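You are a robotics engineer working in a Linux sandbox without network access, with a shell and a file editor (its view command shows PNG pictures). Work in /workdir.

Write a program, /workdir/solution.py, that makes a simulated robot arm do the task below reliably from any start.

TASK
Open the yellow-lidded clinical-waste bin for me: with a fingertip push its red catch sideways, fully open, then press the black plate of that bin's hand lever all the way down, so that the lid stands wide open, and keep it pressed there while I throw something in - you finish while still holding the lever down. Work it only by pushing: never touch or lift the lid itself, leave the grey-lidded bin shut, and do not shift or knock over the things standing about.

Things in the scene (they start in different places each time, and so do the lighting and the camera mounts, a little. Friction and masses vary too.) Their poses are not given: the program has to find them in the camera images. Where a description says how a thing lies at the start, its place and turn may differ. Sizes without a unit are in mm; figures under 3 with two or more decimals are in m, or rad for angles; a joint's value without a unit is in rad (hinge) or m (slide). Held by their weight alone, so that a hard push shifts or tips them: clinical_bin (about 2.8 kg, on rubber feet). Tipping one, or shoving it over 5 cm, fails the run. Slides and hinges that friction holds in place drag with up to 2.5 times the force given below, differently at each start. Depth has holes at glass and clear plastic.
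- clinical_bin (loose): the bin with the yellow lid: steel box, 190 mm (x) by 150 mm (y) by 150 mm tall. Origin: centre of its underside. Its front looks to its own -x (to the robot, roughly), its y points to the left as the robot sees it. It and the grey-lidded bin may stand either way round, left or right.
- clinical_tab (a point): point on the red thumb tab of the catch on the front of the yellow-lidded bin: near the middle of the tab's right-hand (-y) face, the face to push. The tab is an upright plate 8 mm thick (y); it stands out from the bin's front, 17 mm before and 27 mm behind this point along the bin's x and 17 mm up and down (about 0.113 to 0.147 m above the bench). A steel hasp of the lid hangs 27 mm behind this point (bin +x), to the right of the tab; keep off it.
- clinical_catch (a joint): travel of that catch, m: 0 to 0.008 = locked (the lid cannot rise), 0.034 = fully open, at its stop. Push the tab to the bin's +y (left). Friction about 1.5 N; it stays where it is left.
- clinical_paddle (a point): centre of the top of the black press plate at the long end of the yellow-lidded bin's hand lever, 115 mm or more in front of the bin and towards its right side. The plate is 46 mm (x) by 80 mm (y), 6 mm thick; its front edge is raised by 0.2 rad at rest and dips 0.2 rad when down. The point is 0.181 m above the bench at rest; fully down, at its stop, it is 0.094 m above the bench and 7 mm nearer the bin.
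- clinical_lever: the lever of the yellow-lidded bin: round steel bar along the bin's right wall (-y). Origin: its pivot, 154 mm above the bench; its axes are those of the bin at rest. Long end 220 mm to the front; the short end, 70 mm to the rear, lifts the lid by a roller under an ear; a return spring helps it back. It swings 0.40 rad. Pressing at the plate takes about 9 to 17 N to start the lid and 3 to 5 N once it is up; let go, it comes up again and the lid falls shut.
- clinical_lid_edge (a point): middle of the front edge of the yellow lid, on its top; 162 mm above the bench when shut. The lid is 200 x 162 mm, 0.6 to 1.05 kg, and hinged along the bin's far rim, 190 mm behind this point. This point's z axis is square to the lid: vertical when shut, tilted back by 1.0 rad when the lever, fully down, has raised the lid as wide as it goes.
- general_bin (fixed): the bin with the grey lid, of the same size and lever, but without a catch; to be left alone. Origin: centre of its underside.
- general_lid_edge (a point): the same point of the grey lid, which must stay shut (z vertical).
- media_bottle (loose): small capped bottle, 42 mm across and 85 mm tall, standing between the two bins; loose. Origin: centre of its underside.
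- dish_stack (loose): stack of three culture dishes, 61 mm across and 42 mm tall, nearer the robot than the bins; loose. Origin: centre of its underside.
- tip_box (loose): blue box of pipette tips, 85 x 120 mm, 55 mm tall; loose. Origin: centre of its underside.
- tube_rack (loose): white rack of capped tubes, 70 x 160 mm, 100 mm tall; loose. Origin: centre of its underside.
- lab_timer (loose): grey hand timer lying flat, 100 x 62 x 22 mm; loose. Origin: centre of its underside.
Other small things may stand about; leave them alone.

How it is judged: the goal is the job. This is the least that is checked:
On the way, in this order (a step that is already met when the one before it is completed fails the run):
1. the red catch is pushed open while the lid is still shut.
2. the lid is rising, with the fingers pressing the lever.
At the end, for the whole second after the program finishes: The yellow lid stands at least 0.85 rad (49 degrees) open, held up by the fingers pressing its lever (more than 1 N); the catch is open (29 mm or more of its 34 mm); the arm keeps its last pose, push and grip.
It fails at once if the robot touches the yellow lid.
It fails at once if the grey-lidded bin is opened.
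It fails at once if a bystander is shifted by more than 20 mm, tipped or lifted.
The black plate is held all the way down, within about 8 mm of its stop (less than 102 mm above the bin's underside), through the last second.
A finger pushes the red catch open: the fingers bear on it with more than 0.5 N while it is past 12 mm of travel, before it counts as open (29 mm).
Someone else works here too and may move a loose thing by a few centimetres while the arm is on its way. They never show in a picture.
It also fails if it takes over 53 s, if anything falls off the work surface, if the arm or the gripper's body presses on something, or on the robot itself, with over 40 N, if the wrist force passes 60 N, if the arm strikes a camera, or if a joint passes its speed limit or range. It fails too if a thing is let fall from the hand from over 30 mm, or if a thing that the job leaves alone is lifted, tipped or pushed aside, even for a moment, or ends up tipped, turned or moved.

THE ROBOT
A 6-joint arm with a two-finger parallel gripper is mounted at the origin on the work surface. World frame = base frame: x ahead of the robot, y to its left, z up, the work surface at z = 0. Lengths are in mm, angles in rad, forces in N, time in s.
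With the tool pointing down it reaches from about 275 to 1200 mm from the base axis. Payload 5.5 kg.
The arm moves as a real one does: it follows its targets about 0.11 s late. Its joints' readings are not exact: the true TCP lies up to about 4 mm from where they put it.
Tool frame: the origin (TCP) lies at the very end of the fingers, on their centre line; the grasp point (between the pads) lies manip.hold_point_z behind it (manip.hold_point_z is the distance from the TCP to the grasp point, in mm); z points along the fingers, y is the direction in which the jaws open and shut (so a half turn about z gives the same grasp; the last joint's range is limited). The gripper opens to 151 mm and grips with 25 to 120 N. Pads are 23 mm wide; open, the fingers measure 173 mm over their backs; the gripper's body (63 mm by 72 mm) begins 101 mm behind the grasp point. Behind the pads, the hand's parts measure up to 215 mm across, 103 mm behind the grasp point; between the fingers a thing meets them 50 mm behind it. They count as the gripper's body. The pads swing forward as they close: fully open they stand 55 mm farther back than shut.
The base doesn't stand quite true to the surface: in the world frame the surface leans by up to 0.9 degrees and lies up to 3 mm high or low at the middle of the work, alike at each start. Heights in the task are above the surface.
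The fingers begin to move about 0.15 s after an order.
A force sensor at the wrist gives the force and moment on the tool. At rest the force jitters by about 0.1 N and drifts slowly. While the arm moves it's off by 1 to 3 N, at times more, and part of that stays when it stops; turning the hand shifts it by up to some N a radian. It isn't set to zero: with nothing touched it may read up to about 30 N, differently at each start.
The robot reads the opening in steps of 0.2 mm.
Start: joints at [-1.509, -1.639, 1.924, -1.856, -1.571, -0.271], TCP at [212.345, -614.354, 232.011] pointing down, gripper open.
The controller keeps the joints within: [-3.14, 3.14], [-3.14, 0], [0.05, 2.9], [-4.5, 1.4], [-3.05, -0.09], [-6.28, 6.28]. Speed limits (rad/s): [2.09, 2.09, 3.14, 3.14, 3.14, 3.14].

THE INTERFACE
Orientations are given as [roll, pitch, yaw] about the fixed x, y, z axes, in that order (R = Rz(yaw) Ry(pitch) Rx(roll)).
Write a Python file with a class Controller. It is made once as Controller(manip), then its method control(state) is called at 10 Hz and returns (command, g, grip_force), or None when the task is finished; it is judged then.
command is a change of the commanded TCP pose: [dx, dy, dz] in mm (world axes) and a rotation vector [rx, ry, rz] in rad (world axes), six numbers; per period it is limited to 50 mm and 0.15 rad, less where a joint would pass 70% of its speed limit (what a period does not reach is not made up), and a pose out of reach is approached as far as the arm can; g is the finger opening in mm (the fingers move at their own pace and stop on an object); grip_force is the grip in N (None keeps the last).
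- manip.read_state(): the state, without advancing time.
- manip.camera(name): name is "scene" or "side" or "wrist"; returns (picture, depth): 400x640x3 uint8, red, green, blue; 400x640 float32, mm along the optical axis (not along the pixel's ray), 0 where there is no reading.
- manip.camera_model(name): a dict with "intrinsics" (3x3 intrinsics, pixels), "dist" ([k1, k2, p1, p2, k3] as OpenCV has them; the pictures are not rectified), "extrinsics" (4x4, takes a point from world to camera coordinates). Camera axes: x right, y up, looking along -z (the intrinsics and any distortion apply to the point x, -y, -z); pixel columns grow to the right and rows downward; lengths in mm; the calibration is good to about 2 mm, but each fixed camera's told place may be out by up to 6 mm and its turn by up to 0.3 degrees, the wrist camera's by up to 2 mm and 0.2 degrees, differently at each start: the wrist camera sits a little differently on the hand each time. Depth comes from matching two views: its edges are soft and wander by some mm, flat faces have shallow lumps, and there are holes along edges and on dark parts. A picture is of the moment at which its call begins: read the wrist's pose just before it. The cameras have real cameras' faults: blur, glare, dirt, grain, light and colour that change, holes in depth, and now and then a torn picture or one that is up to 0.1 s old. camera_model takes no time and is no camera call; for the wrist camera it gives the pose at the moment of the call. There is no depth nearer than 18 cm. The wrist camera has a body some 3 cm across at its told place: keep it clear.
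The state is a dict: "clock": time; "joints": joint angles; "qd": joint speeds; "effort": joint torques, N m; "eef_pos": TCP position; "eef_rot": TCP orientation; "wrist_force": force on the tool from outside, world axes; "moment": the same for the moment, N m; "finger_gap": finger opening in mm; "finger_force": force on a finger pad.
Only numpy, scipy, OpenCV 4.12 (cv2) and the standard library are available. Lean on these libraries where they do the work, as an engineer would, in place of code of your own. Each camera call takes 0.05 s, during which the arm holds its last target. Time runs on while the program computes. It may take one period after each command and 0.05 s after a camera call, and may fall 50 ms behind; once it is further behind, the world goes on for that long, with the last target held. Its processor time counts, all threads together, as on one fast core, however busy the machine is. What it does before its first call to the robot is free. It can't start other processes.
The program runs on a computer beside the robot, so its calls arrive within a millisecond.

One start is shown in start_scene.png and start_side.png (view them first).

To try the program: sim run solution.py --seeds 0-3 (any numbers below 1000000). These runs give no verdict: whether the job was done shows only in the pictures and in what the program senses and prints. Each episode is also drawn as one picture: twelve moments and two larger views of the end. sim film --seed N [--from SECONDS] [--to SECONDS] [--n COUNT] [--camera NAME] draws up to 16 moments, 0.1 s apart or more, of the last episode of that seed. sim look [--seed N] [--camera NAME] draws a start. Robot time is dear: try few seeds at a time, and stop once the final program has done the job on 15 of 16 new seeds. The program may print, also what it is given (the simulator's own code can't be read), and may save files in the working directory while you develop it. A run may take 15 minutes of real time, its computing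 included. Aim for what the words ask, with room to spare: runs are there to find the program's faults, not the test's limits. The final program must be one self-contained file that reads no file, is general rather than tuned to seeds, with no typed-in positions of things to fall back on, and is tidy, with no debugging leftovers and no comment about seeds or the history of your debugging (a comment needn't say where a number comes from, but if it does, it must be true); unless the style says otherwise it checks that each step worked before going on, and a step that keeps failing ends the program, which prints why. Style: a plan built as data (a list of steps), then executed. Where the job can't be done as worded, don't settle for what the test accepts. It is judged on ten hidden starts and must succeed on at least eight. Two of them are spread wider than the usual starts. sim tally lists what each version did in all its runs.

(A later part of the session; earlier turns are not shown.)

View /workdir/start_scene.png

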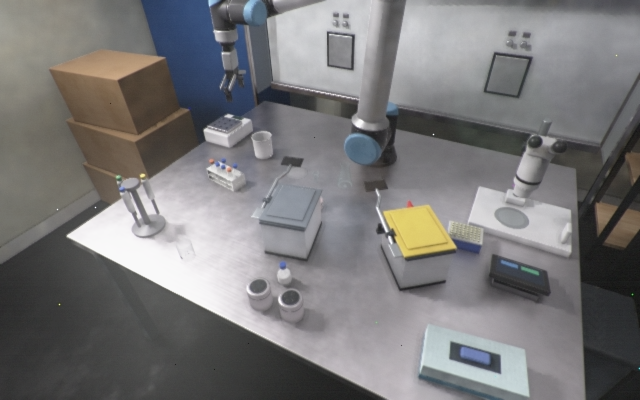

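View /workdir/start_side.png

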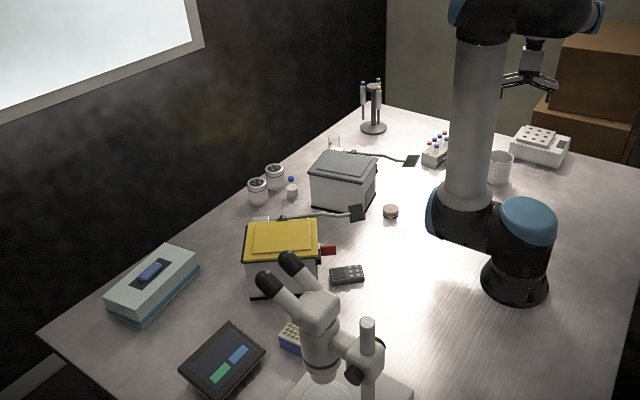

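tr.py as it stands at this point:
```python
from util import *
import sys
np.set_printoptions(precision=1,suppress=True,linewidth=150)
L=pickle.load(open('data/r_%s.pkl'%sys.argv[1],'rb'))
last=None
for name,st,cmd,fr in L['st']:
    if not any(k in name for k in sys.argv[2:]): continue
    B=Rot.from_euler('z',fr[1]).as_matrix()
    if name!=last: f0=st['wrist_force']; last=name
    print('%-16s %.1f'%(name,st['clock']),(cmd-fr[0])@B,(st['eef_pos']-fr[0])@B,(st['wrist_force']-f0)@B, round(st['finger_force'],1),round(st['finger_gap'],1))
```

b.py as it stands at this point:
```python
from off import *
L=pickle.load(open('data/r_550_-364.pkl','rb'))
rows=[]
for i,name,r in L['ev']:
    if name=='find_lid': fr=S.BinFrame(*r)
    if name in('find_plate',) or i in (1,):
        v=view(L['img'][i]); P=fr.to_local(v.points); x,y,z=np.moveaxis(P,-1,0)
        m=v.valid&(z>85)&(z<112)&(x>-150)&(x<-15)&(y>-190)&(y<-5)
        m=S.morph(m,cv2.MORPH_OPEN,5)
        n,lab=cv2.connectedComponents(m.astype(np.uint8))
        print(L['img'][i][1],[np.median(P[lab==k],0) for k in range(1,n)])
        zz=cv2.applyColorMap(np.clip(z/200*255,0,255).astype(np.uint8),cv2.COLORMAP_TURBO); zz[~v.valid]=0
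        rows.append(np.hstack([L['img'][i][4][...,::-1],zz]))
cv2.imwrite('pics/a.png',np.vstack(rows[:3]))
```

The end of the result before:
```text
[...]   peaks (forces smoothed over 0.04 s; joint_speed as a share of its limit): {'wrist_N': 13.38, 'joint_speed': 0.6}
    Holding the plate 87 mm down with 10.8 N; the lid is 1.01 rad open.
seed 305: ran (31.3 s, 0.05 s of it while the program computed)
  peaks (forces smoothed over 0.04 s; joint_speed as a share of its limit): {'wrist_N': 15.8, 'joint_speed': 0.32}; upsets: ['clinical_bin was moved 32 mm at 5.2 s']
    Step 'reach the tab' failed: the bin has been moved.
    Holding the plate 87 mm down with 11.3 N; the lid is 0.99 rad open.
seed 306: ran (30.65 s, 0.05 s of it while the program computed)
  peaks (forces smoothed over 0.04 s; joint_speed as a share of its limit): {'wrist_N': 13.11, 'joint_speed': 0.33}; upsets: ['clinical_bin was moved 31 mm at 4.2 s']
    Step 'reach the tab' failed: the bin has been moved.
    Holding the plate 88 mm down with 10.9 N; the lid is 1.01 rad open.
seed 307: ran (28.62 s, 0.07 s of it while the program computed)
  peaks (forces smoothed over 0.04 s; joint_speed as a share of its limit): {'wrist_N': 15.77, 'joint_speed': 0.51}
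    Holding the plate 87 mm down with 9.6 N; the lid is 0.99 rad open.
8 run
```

```bash
cd /workdir; sim run solution.py --seeds 308-315 | grep -v 'drawn\|printed'; sim tally | tail -2; python3 - <<'E'
import cv2,glob,numpy as np
fs=[sorted(glob.glob('pics/film_*_%d.png'%s))[-1] for s in range(300,316)]
I=[cv2.imread(f) for f in fs]
def grid(T): return np.vstack([np.hstack(T[i:i+4]) for i in range(0,16,4)])
cv2.imwrite('pics/ends_side.png',grid([cv2.resize(i[675:,600:],(440,330)) for i in I]))
cv2.imwrite('pics/ends_wrist.png',grid([cv2.resize(i[675:,:600],(400,300)) for i in I]))
E
sim film --seed 302 --from 4.9 --to 7.0 --n 8 --camera wrist; sim film --seed 305 --from 4.7 --to 6.8 --n 8 --camera wrist; sim film --seed 306 --from 3.8 --to 5.9 --n 8 --camera wrist
```

View /workdir/pics/ends_side.png

View /workdir/pics/ends_wrist.png

```text
seed 308: ran (31.3 s, 0.05 s of it while the program computed)
  peaks (forces smoothed over 0.04 s; joint_speed as a share of its limit): {'wrist_N': 17.2, 'joint_speed': 0.22}; upsets: ['clinical_bin was moved 21 mm at 5.4 s']
    Step 'reach the tab' failed: the bin has been moved.
    Holding the plate 89 mm down with 11.0 N; the lid is 0.99 rad open.
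seed 309: ran (28.56 s, 0.06 s of it while the program computed)
  peaks (forces smoothed over 0.04 s; joint_speed as a share of its limit): {'wrist_N': 13.67, 'joint_speed': 0.45}
    Holding the plate 88 mm down with 11.2 N; the lid is 1.00 rad open.
seed 310: ran (28.9 s, 0.05 s of it while the program computed)
  peaks (forces smoothed over 0.04 s; joint_speed as a share of its limit): {'wrist_N': 13.48, 'joint_speed': 0.53}
    Holding the plate 88 mm down with 10.6 N; the lid is 1.01 rad open.
seed 311: ran (27.91 s, 0.06 s of it while the program computed)
  peaks (forces smoothed over 0.04 s; joint_speed as a share of its limit): {'wrist_N': 16.13, 'joint_speed': 0.52}
    Holding the plate 86 mm down with 9.8 N; the lid is 0.99 rad open.
seed 312: ran (34.0 s, 0.05 s of it while the program computed)
  peaks (forces smoothed over 0.04 s; joint_speed as a share of its limit): {'wrist_N': 12.73, 'joint_speed': 0.56}; upsets: ['clinical_bin was moved 31 mm at 7.6 s']
    Step 'reach the tab' failed: the bin has been moved.
    Holding the plate 88 mm down with 9.9 N; the lid is 1.02 rad open.
seed 313: ran (32.25 s, 0.05 s of it while the program computed)
  peaks (forces smoothed over 0.04 s; joint_speed as a share of its limit): {'wrist_N': 17.72, 'joint_speed': 0.54}; upsets: ['clinical_bin was moved 16 mm at 5.6 s']
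    Step 'reach the tab' failed: the bin has been moved.
    Holding the plate 90 mm down with 10.7 N; the lid is 0.99 rad open.
seed 314: ran (32.41 s, 0.06 s of it while the program computed)
  peaks (forces smoothed over 0.04 s; joint_speed as a share of its limit): {'wrist_N': 14.28, 'joint_speed': 0.26}; upsets: ['clinical_bin was moved 18 mm at 5.5 s']
    Step 'reach the tab' failed: the bin has been moved.
    Holding the plate 89 mm down with 9.2 N; the lid is 0.98 rad open.
seed 315: ran (28.3 s, 0.05 s of it while the program computed)
  peaks (forces smoothed over 0.04 s; joint_speed as a share of its limit): {'wrist_N': 13.13, 'joint_speed': 0.53}
    Holding the plate 87 mm down with 10.8 N; the lid is 0.99 rad open.
8 run
version 10, dev.py: 2 runs, on seeds 105,210; peak wrist force 15 N, highest fall 0 mm, largest shift of a thing to be left alone 0 mm
version 11, solution.py as it stands: 16 runs, on seeds 300-315; peak wrist force 18 N, highest fall 0 mm, largest shift of a thing to be left alone 0 mm
picture: /workdir/pics/part_6_302.png
picture: /workdir/pics/part_7_305.png
picture: /workdir/pics/part_8_306.png
```

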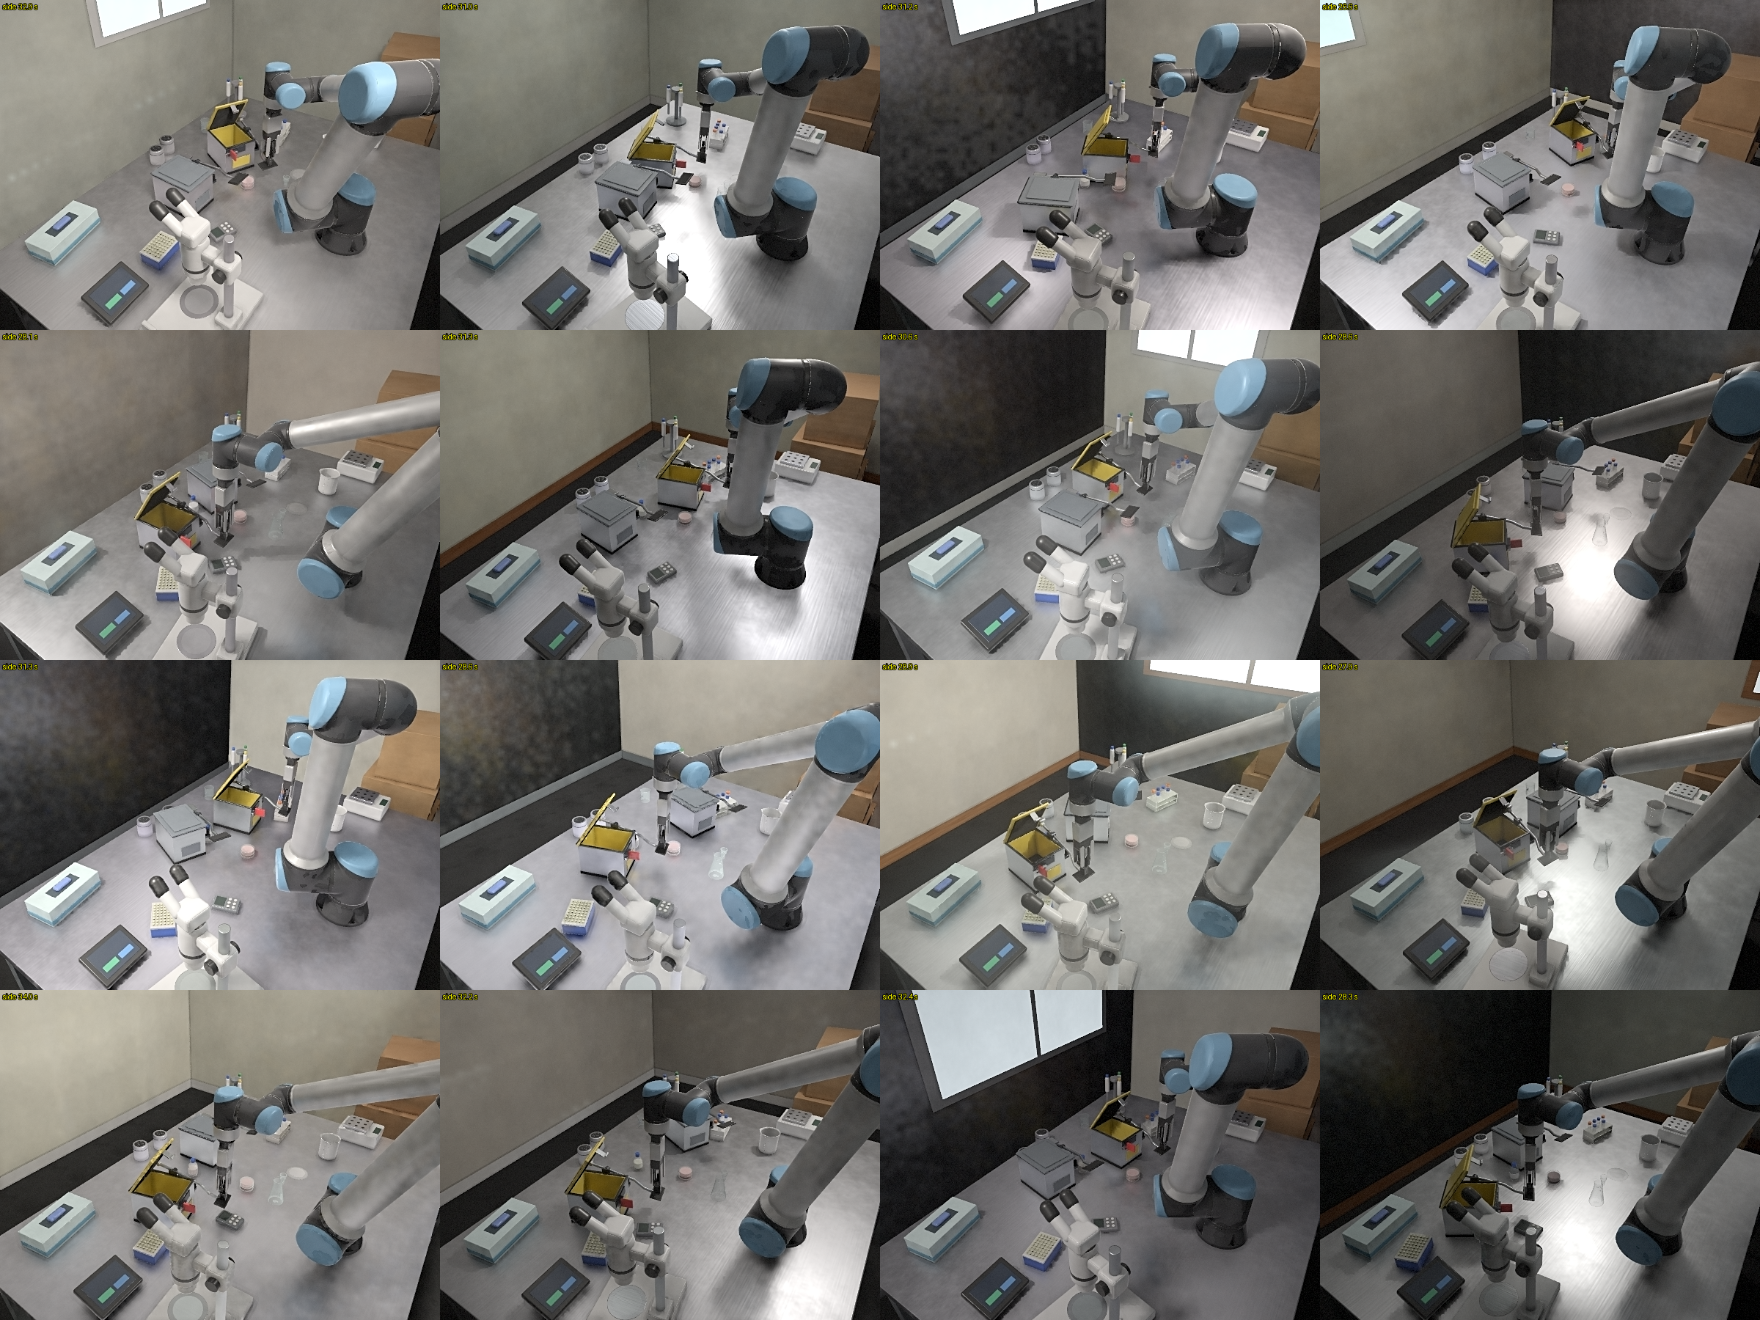

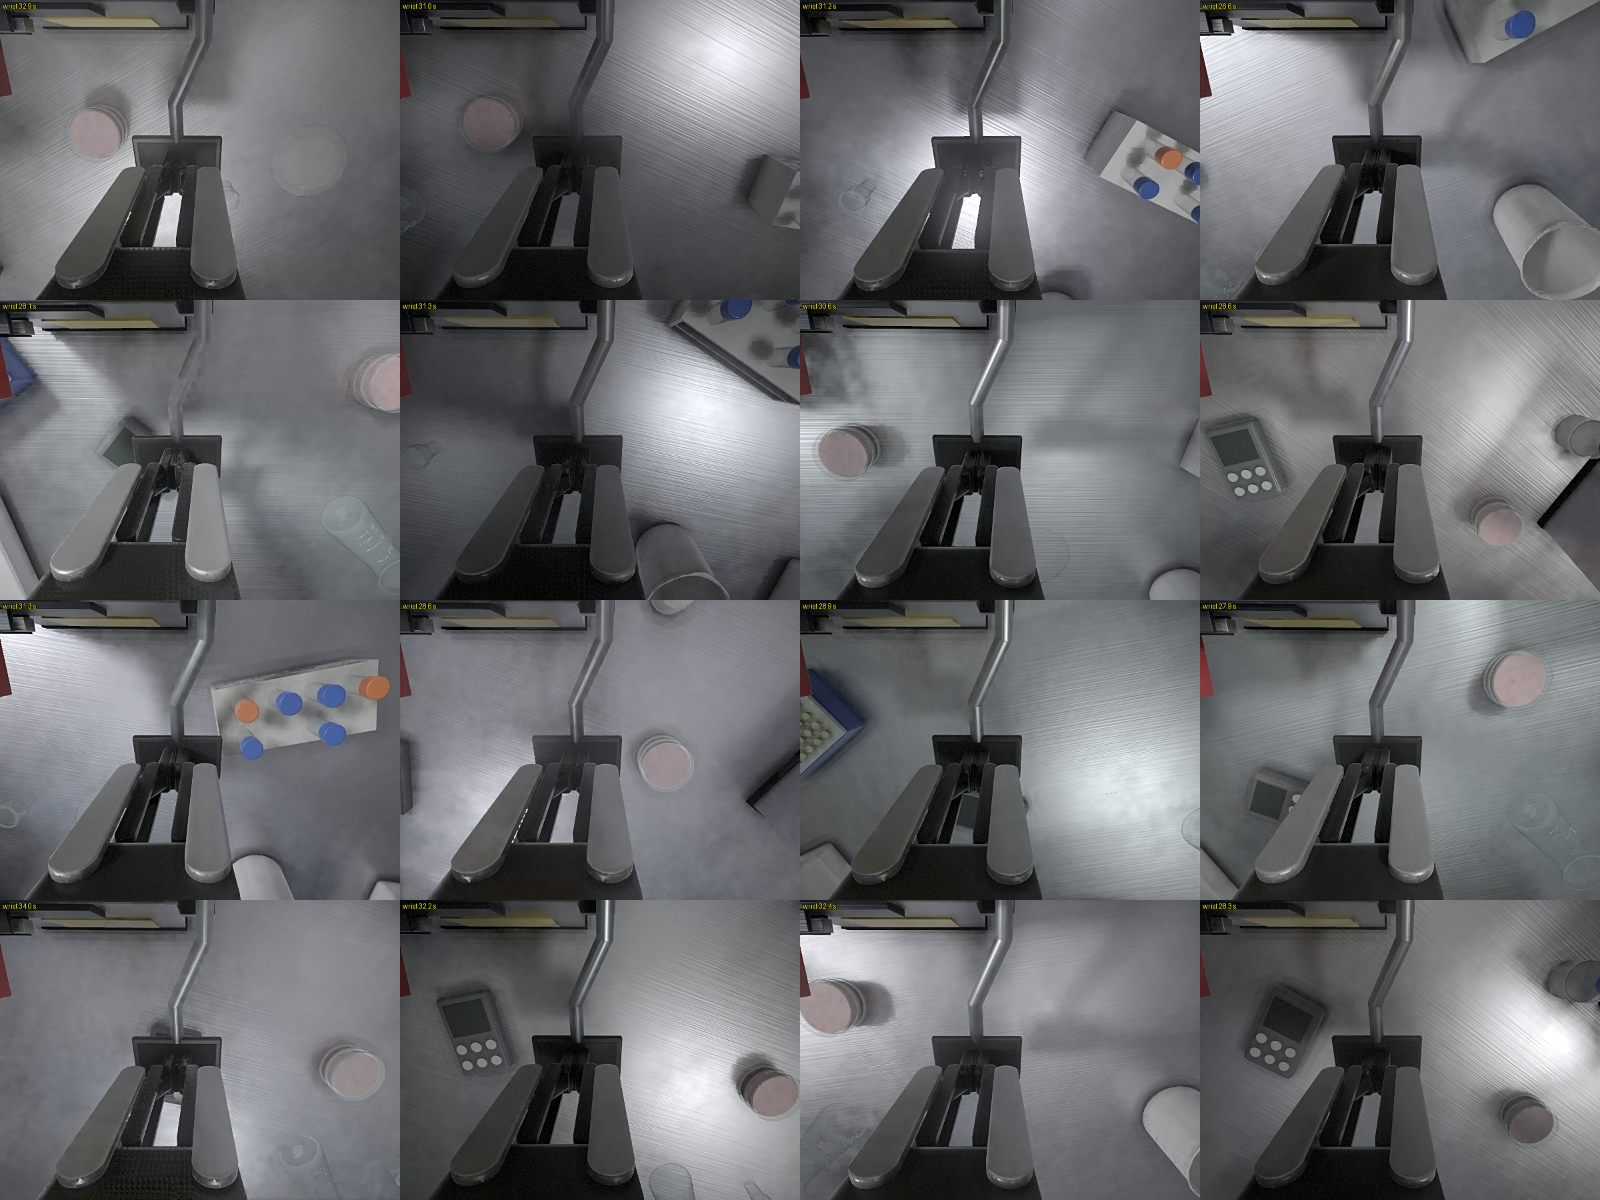

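```bash
cd /workdir; sim film --seed 312 --from 7.1 --to 9.2 --n 8 --camera wrist; python3 - <<'E'
import cv2,glob,numpy as np
I=[cv2.imread(sorted(glob.glob('pics/part_*_%d.png'%s))[-1]) for s in (302,305,306,312)]
T=[np.hstack([i[:300,400:1200],i[300:600,:800]]) for i in I]
cv2.imwrite('pics/a.png',np.vstack(T))
E
rm -f dev.py dev2.py v9.py ed.py; python3 -m pyflakes solution.py 2>/dev/null; sed -n 17,52p solution.py; sed -n '/def look_at_catch/,/def reach_plate/p' solution.py
```

View /workdir/pics/a.png

```text
picture: /workdir/pics/part_9_312.png

PERIOD = 0.1
TIME_LIMIT = 50.0
GRIP = 60.0
STILL = np.zeros(6)
PALE, VIVID = 35, 65                   # least saturation of yellow under glare, and without

# The bin.
LID_LENGTH, LID_WIDTH, LID_TOP = 200.0, 162.0, 162.0
LID_OPEN_ANGLE = 0.85
TAB_TOP, TAB_THICKNESS = 147.0, 8.0
TAB_OPEN = 54.0                        # y of the tab's pushed face with the catch at its stop
PLATE_SIZE = np.array([46.0, 80.0])
PLATE_TOP, PLATE_SLOPE = 181.0, 0.2
PIVOT_HEIGHT, LEVER_LENGTH, LEVER_SWING = 154.0, 220.0, 0.40

# The hand, shut, and where it works (bin frame).
FINGER_HALF_WIDTH = 11.0
LONG_WAY, TRAVEL_HEIGHT = 250.0, 300.0  # a longer way than this begins with a climb
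CLEAR_HEIGHT = 230.0
SURVEY_POINT, SURVEY_TILT = np.array([-70.0, 55.0, 260.0]), 0.2
# The fingertip goes down between the tab and the lever and pushes the tab's outer end. That
# leaves about 30 mm to the hasp, the tab and the lever, in case someone moves the bin meanwhile.
PUSH_X, PUSH_HEIGHT, PUSH_TILT = -46.0, 129.0, 0.1
ABOVE_LID = 195.0
TAB_GAP = 32.0
PLATE_VIEW_OFFSET = np.array([-32.0, 0.0, 32.0])

# Forces.
BUMP_FORCE = 8.0
CATCH_MAX_FORCE, CATCH_MAX_PAD_FORCE, CATCH_STOP_RISE = 9.0, 2.5, 1.5
LEVER_MAX_FORCE, LEVER_MAX_END_FORCE, LEVER_STOP_RISE = 23.0, 17.0, 2.5
PRESS_LEAN = 0.3                       # share of the press aimed at the bin, against tipping it
GIVE_PER_NEWTON, MAX_GIVE = 0.05, 6.0  # sideways give of the hand on the plate


    def look_at_catch(self):
        """Update the bin frame and the tab; returns how far the bin's front is from where it was."""
        def find(view):
            frame = find_lid(view, self.frame)
            return frame, find_tab(view, frame)

        before = self.frame.origin
        self.frame, self.tab = yield from self.measure(find, [self.wrist])
        return np.linalg.norm((self.frame.origin - before)[:2])

    def withdraw(self):
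        """Lift the hand straight up, clear of the bin, letting the lever rise slowly."""
        x, y, z = self.arm.position
        if z < CLEAR_HEIGHT:
            yield from self.arm.glide(np.array([x, y, CLEAR_HEIGHT]), speed=90.0)

    def locate_bin(self):
        """Find the yellow-lidded bin with the fixed cameras."""
        self.frame = yield from self.measure(find_lid_from_afar, self.fixed)

    def survey(self):
        """Go over the bin's front, following it if it was moved, and measure the lid and the tab."""
        arm = self.arm
        if np.linalg.norm(self.frame.to_world(SURVEY_POINT) - arm.position) > LONG_WAY:
            yield from arm.glide(np.r_[arm.position[:2], TRAVEL_HEIGHT])
        for _ in range(3):
            yield from arm.move(self.frame.to_world(SURVEY_POINT), self.frame.hand(SURVEY_TILT), speed=280.0)
            self.frame = yield from self.measure(lambda view: find_lid(view, self.frame), [self.wrist])
            if np.linalg.norm(self.frame.to_world(SURVEY_POINT) - arm.position) < 15:
                break
        require(arm.state["finger_gap"] < 3, "the fingers are not shut")
        yield from self.look_at_catch()

    def reach_tab(self):
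        """Lower the fingertip beside the tab in stages, looking again after each."""
        for z in (ABOVE_LID, PUSH_HEIGHT):
            point = self.frame.to_world([PUSH_X, self.tab - TAB_GAP - FINGER_HALF_WIDTH, z])
            yield from self.arm.move(point, self.frame.hand(PUSH_TILT), 80.0, BUMP_FORCE)
            shift = yield from self.look_at_catch()
            require(shift < 6, "the bin has been moved")

    def push_catch(self):
        """Slide the tab to the left until its end stop is felt, then back off and up."""
        arm, left = self.arm, self.frame.axes[:, 1]
        unloaded = yield from arm.wait(2)
        pushes = [0.0]
        while True:
            to_go = TAB_OPEN - FINGER_HALF_WIDTH - self.frame.to_local(arm.position)[1]
            near_stop = to_go < 4
            yield arm.command(arm.position + (0.5 if near_stop else 2.0) * left)
            push = (unloaded - arm.force) @ left
            at_stop = near_stop and push > max(np.median(pushes[-10:]), 2.0) + CATCH_STOP_RISE
            too_hard = push > CATCH_MAX_FORCE or arm.state["finger_force"] > CATCH_MAX_PAD_FORCE
            if at_stop or too_hard or to_go < -6:
                break
            pushes.append(push)
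        yield from arm.glide(arm.position - 6 * left)
        yield from arm.glide(arm.position + [0, 0, ABOVE_LID - PUSH_HEIGHT], speed=120.0)

    def check_catch(self):
        """The tab must be seen at the open end of its travel."""
        yield from self.arm.move(self.frame.to_world(SURVEY_POINT), self.frame.hand(SURVEY_TILT))
        yield from self.look_at_catch()
        short = TAB_OPEN - self.tab
        require(short < 4, f"the catch is {short:.0f} mm short of its stop")

    def reach_plate(self):
```

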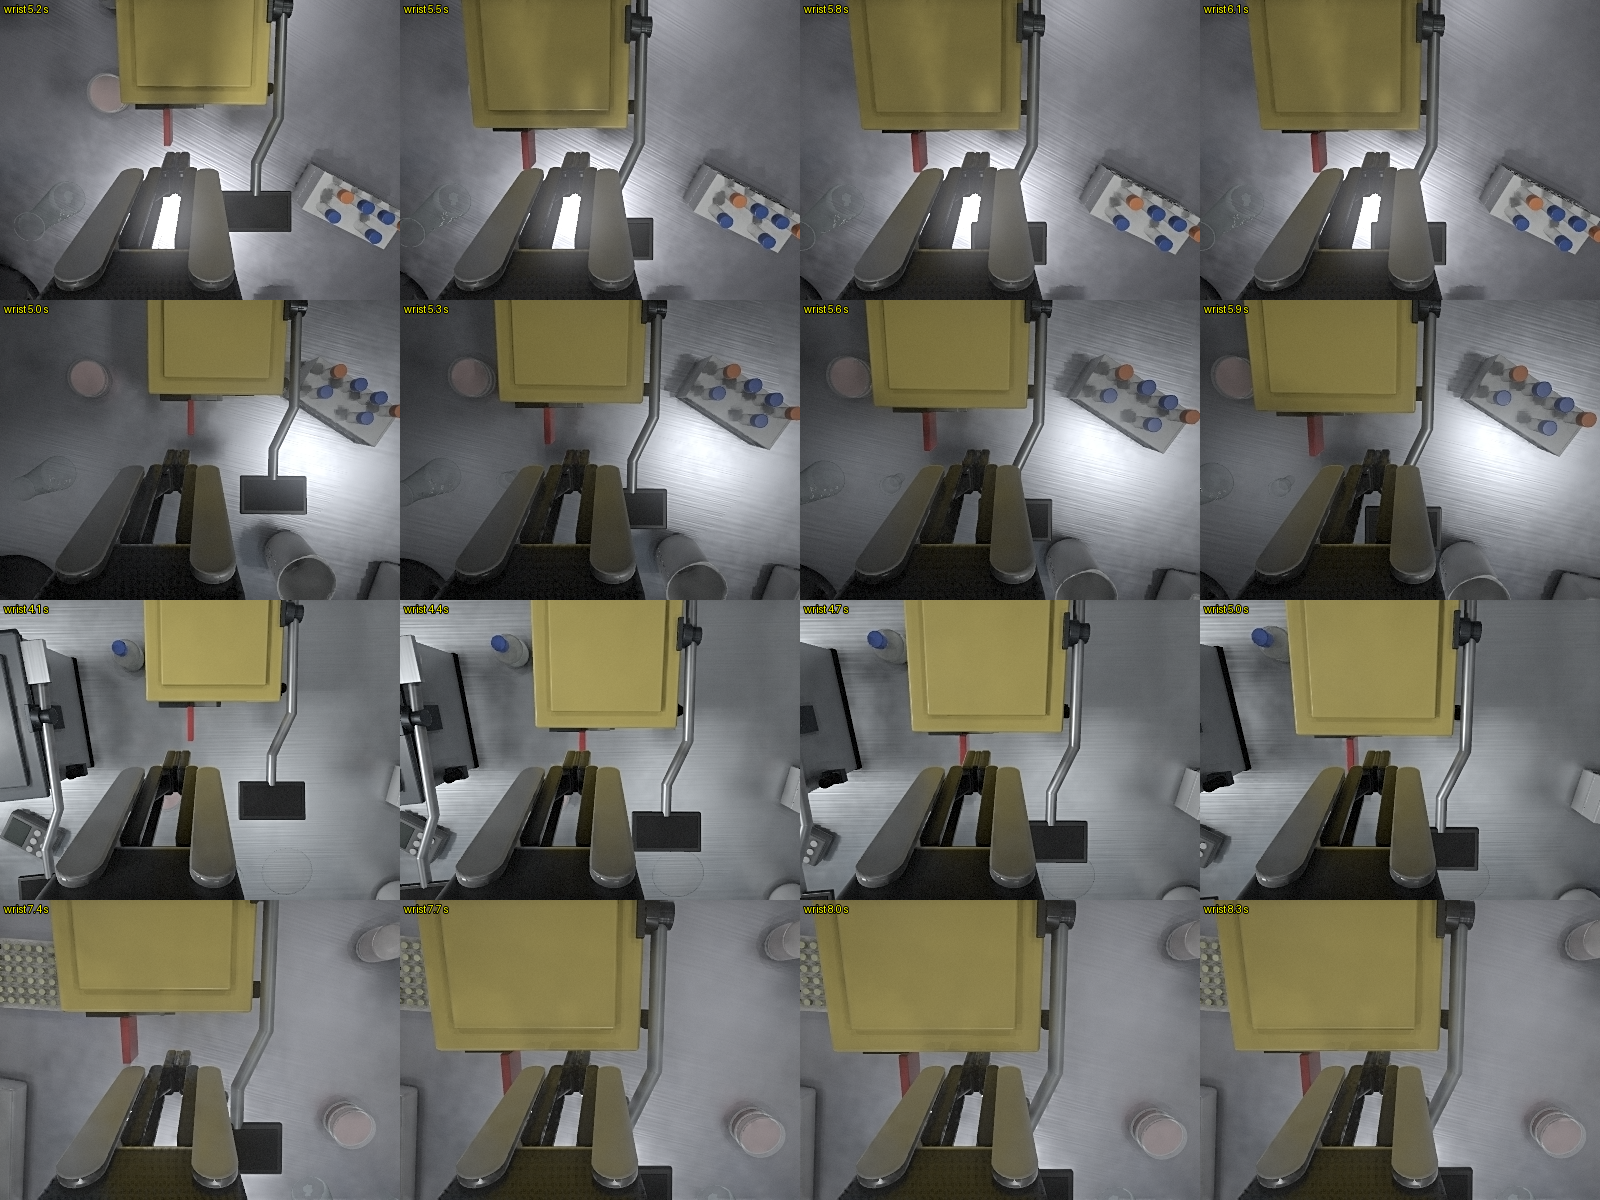

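```bash
cd /workdir; cat solution.py devtail.py > dev.py; sim run dev.py --seeds 312 | tee o.txt | head -18; T=$(grep tag o.txt | awk '{print $2}'); python3 tr.py $T 'reach the tab' | awk '$4>7.2 && $4<9.6'; rm dev.py o.txt
```

```text
seed 312: ran (34.0 s, 0.05 s of it while the program computed)
  peaks (forces smoothed over 0.04 s; joint_speed as a share of its limit): {'wrist_N': 12.73, 'joint_speed': 0.56}; upsets: ['clinical_bin was moved 31 mm at 7.6 s']
  printed:
      0.1 find_lid_from_afar (array([537.9, 260.7,  14.2]), 0.282)
      4.6 find_lid (array([530.1, 253.6,   4.1]), 0.253)
      4.6 find_lid (array([529.9, 253.1,   4. ]), 0.263)
      4.6 find_tab 28.49
      6.6 find_lid (array([530.3, 253.1,   3.6]), 0.257)
      6.6 find_tab 26.3
      8.1 find_lid (array([499.8, 257.9,   3.7]), 0.255)
      8.1 find_tab 26.72
    Step 'reach the tab' failed: the bin has been moved.
      10.3 find_lid (array([498.9, 257.2,   4.3]), 0.266)
      10.3 find_lid (array([499.1, 257.9,   4.3]), 0.26)
      10.3 find_tab 28.22
      12.2 find_lid (array([499.6, 257.2,   4. ]), 0.26)
      12.2 find_tab 26.91
      13.7 find_lid (array([499.3, 258. ,   3.7]), 0.258)
reach the tab    7.3 [-46.1 -16.3 141.1] [-46.2 -15.8 158.4] [0.5 0.4 0.4] 0.0 0.0
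reach the tab    7.5 [-46.  -16.5 134.8] [-46.1 -16.1 149.8] [-0.3  0.1  0.4] 0.0 0.0
reach the tab    7.5 [-46.  -16.7 130.5] [-46.1 -16.3 142. ] [-0.2 -0.1 -0.2] 0.0 0.0
reach the tab    7.7 [-46.  -16.7 129. ] [-46.2 -16.5 135.6] [-0.2 -0.2  0.2] 0.0 0.0
reach the tab    7.8 [-46.  -16.7 129. ] [-46.1 -16.6 131.3] [ 0.3 -0.2 -0. ] 0.0 0.0
reach the tab    7.8 [-46.  -16.7 129. ] [-46.2 -16.7 129.3] [ 0.3  0.1 -0.4] 0.0 -0.0
reach the tab    8.0 [-46.  -16.7 129. ] [-46.1 -16.7 129. ] [ 0.3 -0.1  0. ] 0.0 0.0
reach the tab    8.1 [-17.6 -29.1 130.5] [-17.6 -29.1 128.8] [0.  0.1 0.3] 0.0 0.0
reach the tab    8.2 [-17.6 -29.1 135. ] [-17.7 -29.1 129. ] [0.5 0.3 0. ] 0.0 -0.0
reach the tab    8.3 [-17.6 -29.1 142. ] [-17.7 -29.1 130.8] [-0.5 -0.1 -0.7] 0.0 0.0
reach the tab    8.4 [-17.6 -29.1 150.8] [-17.8 -29.1 135. ] [ 0.5  0.1 -0.8] 0.0 0.0
reach the tab    8.5 [-17.6 -29.1 161. ] [-17.7 -29.1 141.7] [-0.1 -0.2 -0.6] 0.0 0.0
reach the tab    8.6 [-17.6 -29.1 171.9] [-17.7 -29.1 150.3] [ 0.3 -0.1 -0.5] 0.0 0.0
reach the tab    8.7 [-17.6 -29.1 183.2] [-17.6 -29.1 160.3] [0.2 0.  0.2] 0.0 0.0
reach the tab    8.8 [-17.6 -29.1 194.1] [-17.6 -29.2 171.1] [ 0.4  0.5 -0.2] 0.0 0.0
reach the tab    8.9 [-17.6 -29.1 204.3] [-17.5 -29.2 182.2] [ 0.4  0.6 -0.2] 0.0 0.0
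reach the tab    9.0 [-17.6 -29.1 213.1] [-17.5 -29.2 193.1] [-0.3 -0.4  0. ] 0.0 0.0
reach the tab    9.1 [-17.6 -29.1 220.1] [-17.5 -29.2 203.2] [-0.1  0.2  0.2] 0.0 0.0
reach the tab    9.2 [-17.6 -29.1 224.6] [-17.5 -29.1 212.1] [0.3 0.4 0.1] 0.0 0.0
reach the tab    9.3 [-17.6 -29.1 226.3] [-17.5 -29.2 219.1] [0.  0.  0.1] 0.0 0.0
```

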